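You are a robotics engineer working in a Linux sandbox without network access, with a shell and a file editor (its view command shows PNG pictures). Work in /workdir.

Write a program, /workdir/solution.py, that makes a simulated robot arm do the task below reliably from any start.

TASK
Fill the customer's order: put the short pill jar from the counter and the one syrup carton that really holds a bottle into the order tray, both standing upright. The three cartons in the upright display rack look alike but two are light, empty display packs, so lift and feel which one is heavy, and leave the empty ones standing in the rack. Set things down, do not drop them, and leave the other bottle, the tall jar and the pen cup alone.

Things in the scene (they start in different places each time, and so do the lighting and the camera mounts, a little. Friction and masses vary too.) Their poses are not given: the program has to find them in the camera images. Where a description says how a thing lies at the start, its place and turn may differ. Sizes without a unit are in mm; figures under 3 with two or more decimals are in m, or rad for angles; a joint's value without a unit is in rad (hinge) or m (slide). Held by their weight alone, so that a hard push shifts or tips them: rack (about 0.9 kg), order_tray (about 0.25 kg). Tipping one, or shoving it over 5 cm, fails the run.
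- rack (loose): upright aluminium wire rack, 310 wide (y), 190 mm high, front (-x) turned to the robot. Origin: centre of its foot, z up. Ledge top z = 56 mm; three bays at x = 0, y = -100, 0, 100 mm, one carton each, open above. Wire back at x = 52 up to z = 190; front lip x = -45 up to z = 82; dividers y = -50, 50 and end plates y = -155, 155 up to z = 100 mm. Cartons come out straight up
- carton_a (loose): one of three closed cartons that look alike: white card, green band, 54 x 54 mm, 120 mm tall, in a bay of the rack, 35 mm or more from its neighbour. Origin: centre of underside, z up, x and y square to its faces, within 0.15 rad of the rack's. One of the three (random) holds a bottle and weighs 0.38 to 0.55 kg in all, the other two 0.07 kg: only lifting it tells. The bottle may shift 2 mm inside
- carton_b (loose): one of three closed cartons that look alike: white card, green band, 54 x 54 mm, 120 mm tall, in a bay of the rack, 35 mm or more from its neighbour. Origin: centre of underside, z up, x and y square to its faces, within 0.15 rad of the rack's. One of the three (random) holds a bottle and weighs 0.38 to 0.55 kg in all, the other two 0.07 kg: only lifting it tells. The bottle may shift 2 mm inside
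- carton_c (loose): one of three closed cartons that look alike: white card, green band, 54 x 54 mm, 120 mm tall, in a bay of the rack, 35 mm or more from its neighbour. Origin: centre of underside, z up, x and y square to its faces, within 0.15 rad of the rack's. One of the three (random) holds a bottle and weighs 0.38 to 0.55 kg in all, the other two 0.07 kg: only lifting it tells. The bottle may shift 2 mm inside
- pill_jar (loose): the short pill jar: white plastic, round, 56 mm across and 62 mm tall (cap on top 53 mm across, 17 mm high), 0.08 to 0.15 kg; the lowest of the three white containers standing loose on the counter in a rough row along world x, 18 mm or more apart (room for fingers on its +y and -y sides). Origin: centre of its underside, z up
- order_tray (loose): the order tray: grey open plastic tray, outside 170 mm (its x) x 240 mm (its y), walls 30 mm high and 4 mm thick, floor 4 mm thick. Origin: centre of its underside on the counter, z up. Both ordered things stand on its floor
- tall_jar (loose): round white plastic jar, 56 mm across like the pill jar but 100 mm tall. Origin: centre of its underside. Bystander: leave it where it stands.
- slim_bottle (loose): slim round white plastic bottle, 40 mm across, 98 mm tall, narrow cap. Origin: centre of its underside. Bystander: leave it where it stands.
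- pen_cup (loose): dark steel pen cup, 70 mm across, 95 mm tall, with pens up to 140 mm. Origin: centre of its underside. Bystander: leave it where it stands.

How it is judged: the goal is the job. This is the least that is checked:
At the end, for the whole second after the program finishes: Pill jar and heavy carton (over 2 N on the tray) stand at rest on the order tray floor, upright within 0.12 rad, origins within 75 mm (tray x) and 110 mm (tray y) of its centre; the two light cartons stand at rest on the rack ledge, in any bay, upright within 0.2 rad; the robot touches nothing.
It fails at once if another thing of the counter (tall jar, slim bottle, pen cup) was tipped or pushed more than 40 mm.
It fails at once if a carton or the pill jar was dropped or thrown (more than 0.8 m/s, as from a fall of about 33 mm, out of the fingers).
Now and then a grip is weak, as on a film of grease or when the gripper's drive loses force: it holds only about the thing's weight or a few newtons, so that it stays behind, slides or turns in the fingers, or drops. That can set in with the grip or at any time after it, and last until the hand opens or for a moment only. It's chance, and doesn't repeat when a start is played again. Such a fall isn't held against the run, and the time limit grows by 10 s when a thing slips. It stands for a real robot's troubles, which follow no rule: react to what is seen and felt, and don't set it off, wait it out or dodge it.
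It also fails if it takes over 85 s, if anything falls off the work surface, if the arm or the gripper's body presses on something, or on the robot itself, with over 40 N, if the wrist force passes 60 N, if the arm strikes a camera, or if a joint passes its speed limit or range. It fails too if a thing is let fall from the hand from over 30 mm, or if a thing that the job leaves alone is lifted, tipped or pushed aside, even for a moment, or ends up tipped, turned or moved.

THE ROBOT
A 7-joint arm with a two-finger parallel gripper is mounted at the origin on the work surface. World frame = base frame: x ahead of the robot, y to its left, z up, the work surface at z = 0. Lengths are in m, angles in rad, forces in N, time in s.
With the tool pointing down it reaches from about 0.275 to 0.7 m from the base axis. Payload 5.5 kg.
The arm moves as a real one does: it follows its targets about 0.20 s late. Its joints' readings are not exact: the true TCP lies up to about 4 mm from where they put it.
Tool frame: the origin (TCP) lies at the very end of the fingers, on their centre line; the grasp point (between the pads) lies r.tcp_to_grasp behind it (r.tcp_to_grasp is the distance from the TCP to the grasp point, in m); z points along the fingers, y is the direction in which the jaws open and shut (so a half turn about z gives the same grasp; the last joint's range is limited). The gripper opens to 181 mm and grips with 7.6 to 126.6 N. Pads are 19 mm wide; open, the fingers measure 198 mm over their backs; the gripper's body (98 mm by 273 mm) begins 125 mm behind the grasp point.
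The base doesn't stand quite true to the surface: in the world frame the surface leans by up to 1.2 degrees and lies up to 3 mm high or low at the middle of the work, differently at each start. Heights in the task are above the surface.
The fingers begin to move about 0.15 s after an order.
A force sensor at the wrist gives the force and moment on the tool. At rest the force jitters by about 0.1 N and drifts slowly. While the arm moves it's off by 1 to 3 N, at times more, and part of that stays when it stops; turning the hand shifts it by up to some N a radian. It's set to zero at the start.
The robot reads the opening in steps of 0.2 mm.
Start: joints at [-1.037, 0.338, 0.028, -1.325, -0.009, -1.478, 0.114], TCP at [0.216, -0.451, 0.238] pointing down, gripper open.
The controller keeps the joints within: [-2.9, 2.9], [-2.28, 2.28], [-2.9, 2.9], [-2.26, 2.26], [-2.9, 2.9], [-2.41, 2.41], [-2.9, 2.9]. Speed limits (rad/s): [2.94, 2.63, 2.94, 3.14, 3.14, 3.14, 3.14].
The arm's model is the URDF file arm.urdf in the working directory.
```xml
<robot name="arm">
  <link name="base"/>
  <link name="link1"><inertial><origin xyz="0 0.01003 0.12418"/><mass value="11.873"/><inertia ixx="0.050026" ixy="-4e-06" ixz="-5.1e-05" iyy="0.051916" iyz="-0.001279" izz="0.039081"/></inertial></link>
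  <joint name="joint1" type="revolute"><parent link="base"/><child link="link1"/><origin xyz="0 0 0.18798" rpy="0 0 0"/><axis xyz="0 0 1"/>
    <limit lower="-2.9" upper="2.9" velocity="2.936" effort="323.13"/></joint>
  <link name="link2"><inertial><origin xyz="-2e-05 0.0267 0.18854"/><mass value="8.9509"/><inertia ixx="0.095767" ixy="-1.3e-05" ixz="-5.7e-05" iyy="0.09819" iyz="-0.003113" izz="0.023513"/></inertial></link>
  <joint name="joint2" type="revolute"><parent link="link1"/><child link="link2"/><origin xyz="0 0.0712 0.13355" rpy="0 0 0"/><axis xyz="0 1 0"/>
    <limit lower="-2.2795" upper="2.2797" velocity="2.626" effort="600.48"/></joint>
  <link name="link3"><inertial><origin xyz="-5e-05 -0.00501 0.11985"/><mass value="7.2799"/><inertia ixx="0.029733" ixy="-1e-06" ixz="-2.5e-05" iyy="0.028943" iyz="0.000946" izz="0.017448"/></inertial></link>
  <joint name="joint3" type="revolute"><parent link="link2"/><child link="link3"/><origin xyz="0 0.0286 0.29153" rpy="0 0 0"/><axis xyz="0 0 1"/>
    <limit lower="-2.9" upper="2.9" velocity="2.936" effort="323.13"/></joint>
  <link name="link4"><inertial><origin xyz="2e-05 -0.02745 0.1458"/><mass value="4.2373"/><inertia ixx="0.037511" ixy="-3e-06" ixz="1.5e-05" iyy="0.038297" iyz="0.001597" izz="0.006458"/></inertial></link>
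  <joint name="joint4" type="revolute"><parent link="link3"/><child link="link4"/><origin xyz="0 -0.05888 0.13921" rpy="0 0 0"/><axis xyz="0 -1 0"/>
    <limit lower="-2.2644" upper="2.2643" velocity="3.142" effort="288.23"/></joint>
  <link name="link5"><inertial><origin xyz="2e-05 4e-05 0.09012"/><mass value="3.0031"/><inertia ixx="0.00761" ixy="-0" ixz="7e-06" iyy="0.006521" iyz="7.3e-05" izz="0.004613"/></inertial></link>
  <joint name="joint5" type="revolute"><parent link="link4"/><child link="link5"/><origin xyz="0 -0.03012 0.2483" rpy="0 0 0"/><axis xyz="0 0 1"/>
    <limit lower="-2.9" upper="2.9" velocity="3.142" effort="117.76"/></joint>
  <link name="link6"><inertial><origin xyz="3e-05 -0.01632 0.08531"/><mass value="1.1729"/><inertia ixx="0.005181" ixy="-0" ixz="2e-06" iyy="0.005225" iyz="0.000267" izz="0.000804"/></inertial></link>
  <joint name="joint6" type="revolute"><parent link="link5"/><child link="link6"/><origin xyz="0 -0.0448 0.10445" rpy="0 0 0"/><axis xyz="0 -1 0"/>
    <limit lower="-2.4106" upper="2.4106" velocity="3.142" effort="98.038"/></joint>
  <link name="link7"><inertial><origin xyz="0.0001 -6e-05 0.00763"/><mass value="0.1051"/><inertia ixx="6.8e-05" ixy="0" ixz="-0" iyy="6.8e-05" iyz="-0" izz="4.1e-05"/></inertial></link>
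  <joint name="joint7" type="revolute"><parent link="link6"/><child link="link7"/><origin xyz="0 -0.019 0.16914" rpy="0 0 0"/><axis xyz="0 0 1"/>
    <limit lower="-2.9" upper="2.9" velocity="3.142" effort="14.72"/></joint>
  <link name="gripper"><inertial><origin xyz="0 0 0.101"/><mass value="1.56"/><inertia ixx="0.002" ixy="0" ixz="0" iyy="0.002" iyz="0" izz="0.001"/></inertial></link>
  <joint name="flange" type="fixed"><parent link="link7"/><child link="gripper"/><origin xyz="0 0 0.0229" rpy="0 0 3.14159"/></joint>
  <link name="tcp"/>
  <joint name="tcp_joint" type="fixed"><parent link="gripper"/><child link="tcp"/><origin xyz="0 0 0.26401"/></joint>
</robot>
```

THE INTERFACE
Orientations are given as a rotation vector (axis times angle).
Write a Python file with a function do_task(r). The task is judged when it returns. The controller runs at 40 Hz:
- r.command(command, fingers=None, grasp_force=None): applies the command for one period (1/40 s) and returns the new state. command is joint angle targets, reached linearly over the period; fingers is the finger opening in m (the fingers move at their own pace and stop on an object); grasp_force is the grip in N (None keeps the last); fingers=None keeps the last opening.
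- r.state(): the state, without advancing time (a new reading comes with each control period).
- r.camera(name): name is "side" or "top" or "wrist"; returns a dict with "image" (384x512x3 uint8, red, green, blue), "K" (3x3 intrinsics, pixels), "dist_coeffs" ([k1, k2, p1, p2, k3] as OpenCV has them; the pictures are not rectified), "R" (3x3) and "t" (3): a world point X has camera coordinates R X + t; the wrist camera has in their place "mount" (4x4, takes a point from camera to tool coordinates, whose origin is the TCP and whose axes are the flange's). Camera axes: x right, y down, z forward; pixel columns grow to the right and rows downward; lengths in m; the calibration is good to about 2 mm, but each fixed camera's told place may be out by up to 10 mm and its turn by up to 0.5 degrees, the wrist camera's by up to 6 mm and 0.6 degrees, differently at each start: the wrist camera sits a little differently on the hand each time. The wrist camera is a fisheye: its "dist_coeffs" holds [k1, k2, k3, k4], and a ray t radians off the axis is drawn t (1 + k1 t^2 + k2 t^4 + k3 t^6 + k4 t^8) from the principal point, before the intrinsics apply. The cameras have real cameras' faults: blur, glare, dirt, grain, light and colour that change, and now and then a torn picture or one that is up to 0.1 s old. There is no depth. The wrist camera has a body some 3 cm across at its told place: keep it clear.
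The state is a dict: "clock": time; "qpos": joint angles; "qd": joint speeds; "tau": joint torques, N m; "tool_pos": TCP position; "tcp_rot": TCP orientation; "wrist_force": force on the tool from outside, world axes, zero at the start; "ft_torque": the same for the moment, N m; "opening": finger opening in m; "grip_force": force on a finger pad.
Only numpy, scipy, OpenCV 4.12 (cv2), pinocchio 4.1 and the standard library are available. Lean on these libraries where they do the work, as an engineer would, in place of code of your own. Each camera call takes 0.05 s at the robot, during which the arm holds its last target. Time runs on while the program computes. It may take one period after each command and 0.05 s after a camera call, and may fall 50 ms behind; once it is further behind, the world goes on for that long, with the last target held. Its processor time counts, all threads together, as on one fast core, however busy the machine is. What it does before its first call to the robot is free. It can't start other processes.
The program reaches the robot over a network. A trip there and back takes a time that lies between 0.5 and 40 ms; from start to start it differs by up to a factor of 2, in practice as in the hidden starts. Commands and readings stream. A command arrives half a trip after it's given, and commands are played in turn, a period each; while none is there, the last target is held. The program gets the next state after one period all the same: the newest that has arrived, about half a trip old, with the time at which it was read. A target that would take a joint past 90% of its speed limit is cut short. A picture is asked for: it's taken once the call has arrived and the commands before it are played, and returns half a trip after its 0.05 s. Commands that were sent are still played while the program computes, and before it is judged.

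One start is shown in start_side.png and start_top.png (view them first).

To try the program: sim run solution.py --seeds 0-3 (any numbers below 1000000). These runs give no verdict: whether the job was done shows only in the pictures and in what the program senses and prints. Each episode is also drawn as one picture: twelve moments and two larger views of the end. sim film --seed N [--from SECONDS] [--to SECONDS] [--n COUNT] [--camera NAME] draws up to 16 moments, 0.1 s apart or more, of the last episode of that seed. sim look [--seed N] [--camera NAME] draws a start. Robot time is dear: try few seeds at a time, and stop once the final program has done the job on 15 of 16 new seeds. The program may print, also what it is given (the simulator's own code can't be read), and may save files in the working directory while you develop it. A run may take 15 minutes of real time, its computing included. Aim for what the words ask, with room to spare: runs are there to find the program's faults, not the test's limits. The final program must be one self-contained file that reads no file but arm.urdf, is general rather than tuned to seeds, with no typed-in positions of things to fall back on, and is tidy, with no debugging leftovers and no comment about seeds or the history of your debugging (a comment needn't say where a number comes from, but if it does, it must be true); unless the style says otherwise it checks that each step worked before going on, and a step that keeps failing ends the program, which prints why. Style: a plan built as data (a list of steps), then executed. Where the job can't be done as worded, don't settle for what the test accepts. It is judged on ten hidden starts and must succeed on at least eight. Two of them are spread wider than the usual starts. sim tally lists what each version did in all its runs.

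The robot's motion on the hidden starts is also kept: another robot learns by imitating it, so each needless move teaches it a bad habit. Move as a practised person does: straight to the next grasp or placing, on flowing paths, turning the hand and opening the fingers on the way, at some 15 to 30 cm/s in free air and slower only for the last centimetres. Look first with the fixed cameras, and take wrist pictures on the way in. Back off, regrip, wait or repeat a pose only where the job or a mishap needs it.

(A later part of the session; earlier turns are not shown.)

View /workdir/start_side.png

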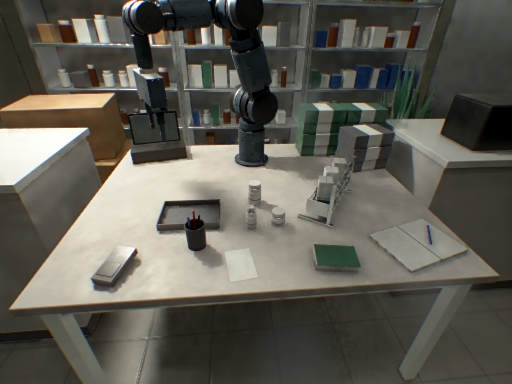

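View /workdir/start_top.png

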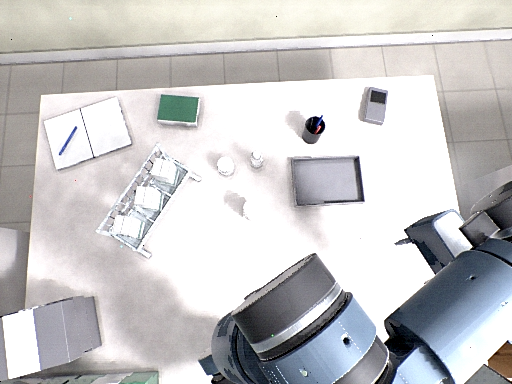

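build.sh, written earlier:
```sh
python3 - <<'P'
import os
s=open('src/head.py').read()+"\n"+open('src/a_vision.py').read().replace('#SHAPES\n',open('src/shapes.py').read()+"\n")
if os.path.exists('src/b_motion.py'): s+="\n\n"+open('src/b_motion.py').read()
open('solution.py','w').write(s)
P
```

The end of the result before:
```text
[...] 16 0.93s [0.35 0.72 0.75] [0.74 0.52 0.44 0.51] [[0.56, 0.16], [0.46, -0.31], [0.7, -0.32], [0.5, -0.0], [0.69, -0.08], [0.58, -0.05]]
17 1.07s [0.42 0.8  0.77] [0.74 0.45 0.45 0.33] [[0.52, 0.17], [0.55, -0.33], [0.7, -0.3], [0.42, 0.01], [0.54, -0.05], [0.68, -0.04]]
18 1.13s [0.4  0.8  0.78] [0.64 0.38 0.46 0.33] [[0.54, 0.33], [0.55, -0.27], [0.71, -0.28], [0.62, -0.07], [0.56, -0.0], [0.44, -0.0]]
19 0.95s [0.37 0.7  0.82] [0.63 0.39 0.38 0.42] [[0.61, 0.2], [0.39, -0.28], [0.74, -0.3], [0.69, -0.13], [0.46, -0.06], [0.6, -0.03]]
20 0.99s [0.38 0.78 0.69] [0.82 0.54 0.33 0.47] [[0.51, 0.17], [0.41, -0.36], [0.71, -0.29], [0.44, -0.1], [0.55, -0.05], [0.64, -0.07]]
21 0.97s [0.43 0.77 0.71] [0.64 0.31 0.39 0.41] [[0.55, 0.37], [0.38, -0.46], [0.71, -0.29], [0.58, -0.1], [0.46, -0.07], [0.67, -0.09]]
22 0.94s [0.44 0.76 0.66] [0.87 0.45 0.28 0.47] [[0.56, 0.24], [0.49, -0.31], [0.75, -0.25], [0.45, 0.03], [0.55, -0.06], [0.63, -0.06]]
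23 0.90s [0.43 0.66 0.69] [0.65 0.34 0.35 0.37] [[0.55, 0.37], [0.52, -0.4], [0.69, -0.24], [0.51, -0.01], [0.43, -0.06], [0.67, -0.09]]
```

```bash
cd /workdir; python3 - <<'E'
from ed import Ed
with Ed('src/a_vision.py') as e:
    e.rep('keep=1, beyond=0.1):','keep=1, beyond=0.1, sector=1.0):')
    e.between('        """Search the `share`','        for name in FOOT','''        """Search the hand's reach, within `sector` of straight ahead, for a shape turned by one of `turns` from the
        direction away from the robot. Only the `share` of that area that is richest in edges is tried."""
        xy = grid(np.arange(0.1, 1, step), np.arange(-1, 1, step))
        radius, bearing = np.hypot(*xy.T), np.arctan2(xy[:, 1], xy[:, 0])
        xy = xy[(radius > REACH[0]) & (radius < REACH[1] + beyond) & (np.abs(bearing) < sector)]
        spots = np.c_[xy, np.full(len(xy), shape.top / 2)]
''')
    e.rep('share=0.15, keep=4','share=0.2, keep=4'); e.rep('share=0.25, keep=7','share=0.35, keep=7'); e.rep('share=1, keep=3)[0]','share=1, keep=3, sector=1.25)[0]')
    e.between('    def find_in_bay','    def blanked','''    def find_in_bay(self, views, name):
        """Place a carton in its bay, at any turn, unless it is already believed to be there."""
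        shifts = np.arange(-2, 3) * 0.006
        places = grid(shifts, BAYS[name] + shifts, np.arange(-5, 5) * np.pi / 20)
        x, y, yaw = self.search(views, "ledge", CARTON, places, (0.006, 0.006, np.pi / 20), 1)[0]
        if self.parent.get(name) == "ledge":
            T = self.local[name]
            if np.hypot(*T[:2, 3] - (x, y)) < 0.006 and abs(wrapped(4 * (yaw - yaw_of(T)))) < 0.6:
                return
            print("   re-found", name, T[:2, 3], yaw_of(T), x, y, yaw)
            yaw = yaw_of(T) + wrapped(4 * (yaw - yaw_of(T))) / 4
        else:
            yaw = wrapped(4 * yaw) / 4
        self.adopt(name, "ledge", CARTON, (x, y, yaw), 0.003, 0.06)

''')
with Ed('src/b_motion.py') as e:
    e.between('        in_bay = self','    def check_hold','''        if self.scene.parent[item] != "ledge":
            self.look("fingers", *dict.fromkeys((item, *JARS)))
            return
        view, quality = self.look("fingers", "rack")
        if quality["rack"] >= SEEN:
            self.scene.find_in_bay([view, *self.scene.views[:2]], item)
        for name in CARTONS:
            if self.scene.parent[name] == "ledge":
                quality[name] = self.scene.fuse(view, name)
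        print("   ", np.round(list(quality.values()), 2))

''')
E
sh build.sh; python3 tv.py | sed -n '9p;12p'; sim run dev.py --seeds 1-4 | cut -c1-200
```

```text
8 0.84s [0.34 0.74 0.79] [0.91 0.03 0.3  0.41] [[0.47, 0.24], [0.39, -0.32], [0.7, -0.32], [0.5, -0.13], [0.53, -0.03], [0.65, -0.07]]
11 0.92s [0.36 0.77 0.72] [0.62 0.25 0.37 0.44] [[0.64, 0.15], [0.43, -0.37], [0.69, -0.29], [0.57, 0.01], [0.43, -0.03], [0.59, -0.1]]
seed 1: ran (13.48 s, 1.08 s of it while the program computed)
  peaks (forces smoothed over 0.04 s; joint_speed as a share of its limit): {'wrist_N': 18.36, 'joint_speed': 0.23}
  printed:
       grasp right carton [0.   0.   0.06] 0.024 room 0.0125
       look 2.68 {'tray': 0.74, 'cup': 0.62, 'pill jar': 0.37, 'tall jar': 0.21, 'slim bottle': 0.18}
       look 3.39 {'fingers': 0.52, 'rack': 0.4, 'pill jar': 0.34, 'tall jar': 0.28, 'slim bottle': 0.27}
       look 4.03 {'fingers': 0.57, 'rack': 0.36}
        [0.57 0.36 0.75 0.69 0.38]
       look 4.35 {'fingers': 0.57, 'rack': 0.54}
        [0.57 0.54 0.46 0.62 0.4 ]
       doubt 0.0017
       look 5.67 {'right carton': 0.59}
       inside [-0.0021 -0.0005  0.0621] 0.053807999999999995
       look 7.18 {}
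       slip? [0. 0.] 0.33 vs 0.33
    the right carton weighs 0.4 N
       touch 8.23 [ 0.0002  0.0001 -0.0001] [-2.   3.2 16.8]
       grasp middle carton [0.   0.   0.04] 0.024 room 0.0149
       look 9.49 {'fingers': 0.58, 'rack': 0.41}
        [0.58 0.41 0.48 0.54 0.37]
       look 9.85 {'fingers': 0.57, 'rack': 0.43}
        [0.57 0.43 0.29 0.57 0.45]
       doubt 0.0014
       look 11.07 {'middle carton': 0.66}
       inside [-0.0005  0.0005  0.0753] 0.053807999999999995
       look 12.18 {}
       slip? [0. 0.] 0.48 vs 0.48
    the middle carton weighs 4.8 N
       place [ 0.    -0.055  0.   ] room 0.0250
    Traceback (most recent call last):
      File "/workdir/dev.py", line 1252, in do_task
        try: _task(_r)
             ~~~~~^^^^
      File "/workdir/dev.py", line 1229, in do_task
        if execute(Job(r), build_plan()):
           ~~~~~~~^^^^^^^^^^^^^^^^^^^^^^
      File "/workdir/dev.py", line 1215, in execute
        step.action(job, step.item)
        ~~~~~~~~~~~^^^^^^^^^^^^^^^^
      File "/workdir/dev.py", line 1124, in deliver
        looks = [(far - 0.03, self.check_hold)] * (far > 0.3) + [(0.07, self.check_hold)]
                ~~~~~~~~~~~~~~~~~~~~~~~~~~~~~~~~^~~~~~~~~~~~~
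    TypeError: can't multiply sequence by non-int of type 'numpy.bool'
    
    LOG 215871038
seed 2: ran (13.56 s, 1.22 s of it while the program computed)
  peaks (forces smoothed over 0.04 s; joint_speed as a share of its limit): {'wrist_N': 16.49, 'joint_speed': 0.24}
  printed:
       grasp right carton [0.   0.   0.06] 0.024 room 0.0146
       look 2.74 {'tray': 0.83, 'cup': 0.57, 'pill jar': 0.31, 'tall jar': 0.32, 'slim bottle': 0.31}
       look 3.42 {'fingers': 0.46, 'rack': 0.41, 'pill jar': 0.42, 'tall jar': 0.5, 'slim bottle': 0.41}
       look 4.08 {'fingers': 0.51, 'rack': 0.44}
        [0.51 0.44 0.86 0.79 0.44]
       look 4.44 {'fingers': 0.47, 'rack': 0.42}
        [0.47 0.42 0.79 0.65 0.44]
       doubt 0.0017
       look 5.75 {'right carton': 0.64}
       inside [-0.0031 -0.      0.062 ] 0.053807999999999995
       look 7.14 {}
       slip? [-0.002  0.   ] 0.49 vs 0.49
    the right carton weighs 0.2 N
       touch 8.17 [ 0.0002  0.0001 -0.0001] [-1.5  0.6 17.5]
       grasp middle carton [0.   0.   0.06] 0.024 room 0.0169
       look 9.43 {'fingers': 0.43, 'rack': 0.46}
        [0.43 0.46 0.68 0.72 0.42]
       look 9.76 {'fingers': 0.49, 'rack': 0.46}
        [0.49 0.46 0.45 0.72 0.48]
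       doubt 0.0014
       look 11.12 {'middle carton': 0.7}
       inside [-0.0009  0.0005  0.0624] 0.053807999999999995
       look 12.26 {}
       slip? [0. 0.] 0.45 vs 0.45
    the middle carton weighs 4.0 N
       place [ 0.    -0.055  0.393] room 0.0250
    Traceback (most recent call last):
      File "/workdir/dev.py", line 1252, in do_task
        try: _task(_r)
             ~~~~~^^^^
      File "/workdir/dev.py", line 1229, in do_task
        if execute(Job(r), build_plan()):
           ~~~~~~~^^^^^^^^^^^^^^^^^^^^^^
      File "/workdir/dev.py", line 1215, in execute
        step.action(job, step.item)
        ~~~~~~~~~~~^^^^^^^^^^^^^^^^
      File "/workdir/dev.py", line 1124, in deliver
        looks = [(far - 0.03, self.check_hold)] * (far > 0.3) + [(0.07, self.check_hold)]
                ~~~~~~~~~~~~~~~~~~~~~~~~~~~~~~~~^~~~~~~~~~~~~
    TypeError: can't multiply sequence by non-int of type 'numpy.bool'
    
    LOG 215870966
seed 3: ran (8.45 s, 1.39 s of it while the program computed)
  peaks (forces smoothed over 0.04 s; joint_speed as a share of its limit): {'wrist_N': 6.98, 'joint_speed': 0.23}
  printed:
       grasp right carton [0.   0.   0.06] 0.024 room 0.0118
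       look 2.57 {'tray': 0.71, 'cup': 0.31, 'pill jar': 0.42, 'tall jar': 0.32, 'slim bottle': 0.35}
       look 3.28 {'fingers': 0.54, 'rack': 0.44, 'pill jar': 0.66, 'tall jar': 0.31, 'slim bottle': 0.27}
       look 3.92 {'fingers': 0.51, 'rack': 0.36}
        [0.51 0.36 0.82 0.69 0.61]
       look 4.32 {'fingers': 0.48, 'rack': 0.44}
        [0.48 0.44 0.65 0.71 0.62]
       doubt 0.0017
       look 5.68 {'right carton': 0.61}
       inside [ 0.0012 -0.      0.0627] 0.053807999999999995
       look 7.14 {}
       slip? [-0.002  0.   ] 0.39 vs 0.39
    the right carton weighs 3.9 N
       place [ 0.    -0.055  0.393] room 0.0250
    Traceback (most recent call last):
      File "/workdir/dev.py", line 1252, in do_task
        try: _task(_r)
             ~~~~~^^^^
      File "/workdir/dev.py", line 1229, in do_task
        if execute(Job(r), build_plan()):
           ~~~~~~~^^^^^^^^^^^^^^^^^^^^^^
      File "/workdir/dev.py", line 1215, in execute
        step.action(job, step.item)
        ~~~~~~~~~~~^^^^^^^^^^^^^^^^
      File "/workdir/dev.py", line 1124, in deliver
        looks = [(far - 0.03, self.check_hold)] * (far > 0.3) + [(0.07, self.check_hold)]
                ~~~~~~~~~~~~~~~~~~~~~~~~~~~~~~~~^~~~~~~~~~~~~
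    TypeError: can't multiply sequence by non-int of type 'numpy.bool'
    
    LOG 215865981
seed 4: ran (8.92 s, 1.23 s of it while the program computed)
  peaks (forces smoothed over 0.04 s; joint_speed as a share of its limit): {'wrist_N': 5.79, 'joint_speed': 0.27}
  printed:
       grasp right carton [0.   0.   0.06] 0.024 room 0.0144
       look 2.90 {'tray': 0.65, 'cup': 0.58, 'pill jar': 0.44, 'tall jar': 0.35, 'slim bottle': 0.3}
       look 3.58 {'fingers': 0.6, 'rack': 0.42, 'pill jar': 0.73, 'tall jar': 0.36, 'slim bottle': 0.32}
       look 4.22 {'fingers': 0.61, 'rack': 0.42}
        [0.61 0.42 0.68 0.58 0.41]
       look 4.64 {'fingers': 0.61, 'rack': 0.55}
        [0.61 0.55 0.42 0.61 0.39]
       doubt 0.0018
       look 6.01 {'right carton': 0.36}
       inside [0.0003 0.0005 0.0624] 0.053807999999999995
       look 7.62 {}
       slip? [0. 0.] 0.21 vs 0.21
    the right carton weighs 4.9 N
       place [ 0.    -0.055  0.393] room 0.0250
    Traceback (most recent call last):
      File "/workdir/dev.py", line 1252, in do_task
        try: _task(_r)
             ~~~~~^^^^
      File "/workdir/dev.py", line 1229, in do_task
        if execute(Job(r), build_plan()):
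           ~~~~~~~^^^^^^^^^^^^^^^^^^^^^^
      File "/workdir/dev.py", line 1215, in execute
        step.action(job, step.item)
        ~~~~~~~~~~~^^^^^^^^^^^^^^^^
      File "/workdir/dev.py", line 1124, in deliver
        looks = [(far - 0.03, self.check_hold)] * (far > 0.3) + [(0.07, self.check_hold)]
                ~~~~~~~~~~~~~~~~~~~~~~~~~~~~~~~~^~~~~~~~~~~~~
    TypeError: can't multiply sequence by non-int of type 'numpy.bool'
    
    LOG 215865884
seed 1 drawn, picture: /workdir/pics/film_34_1.png
seed 2 drawn, picture: /workdir/pics/film_34_2.png
seed 3 drawn, picture: /workdir/pics/film_34_3.png
seed 4 drawn, picture: /workdir/pics/film_34_4.png
4 run
```

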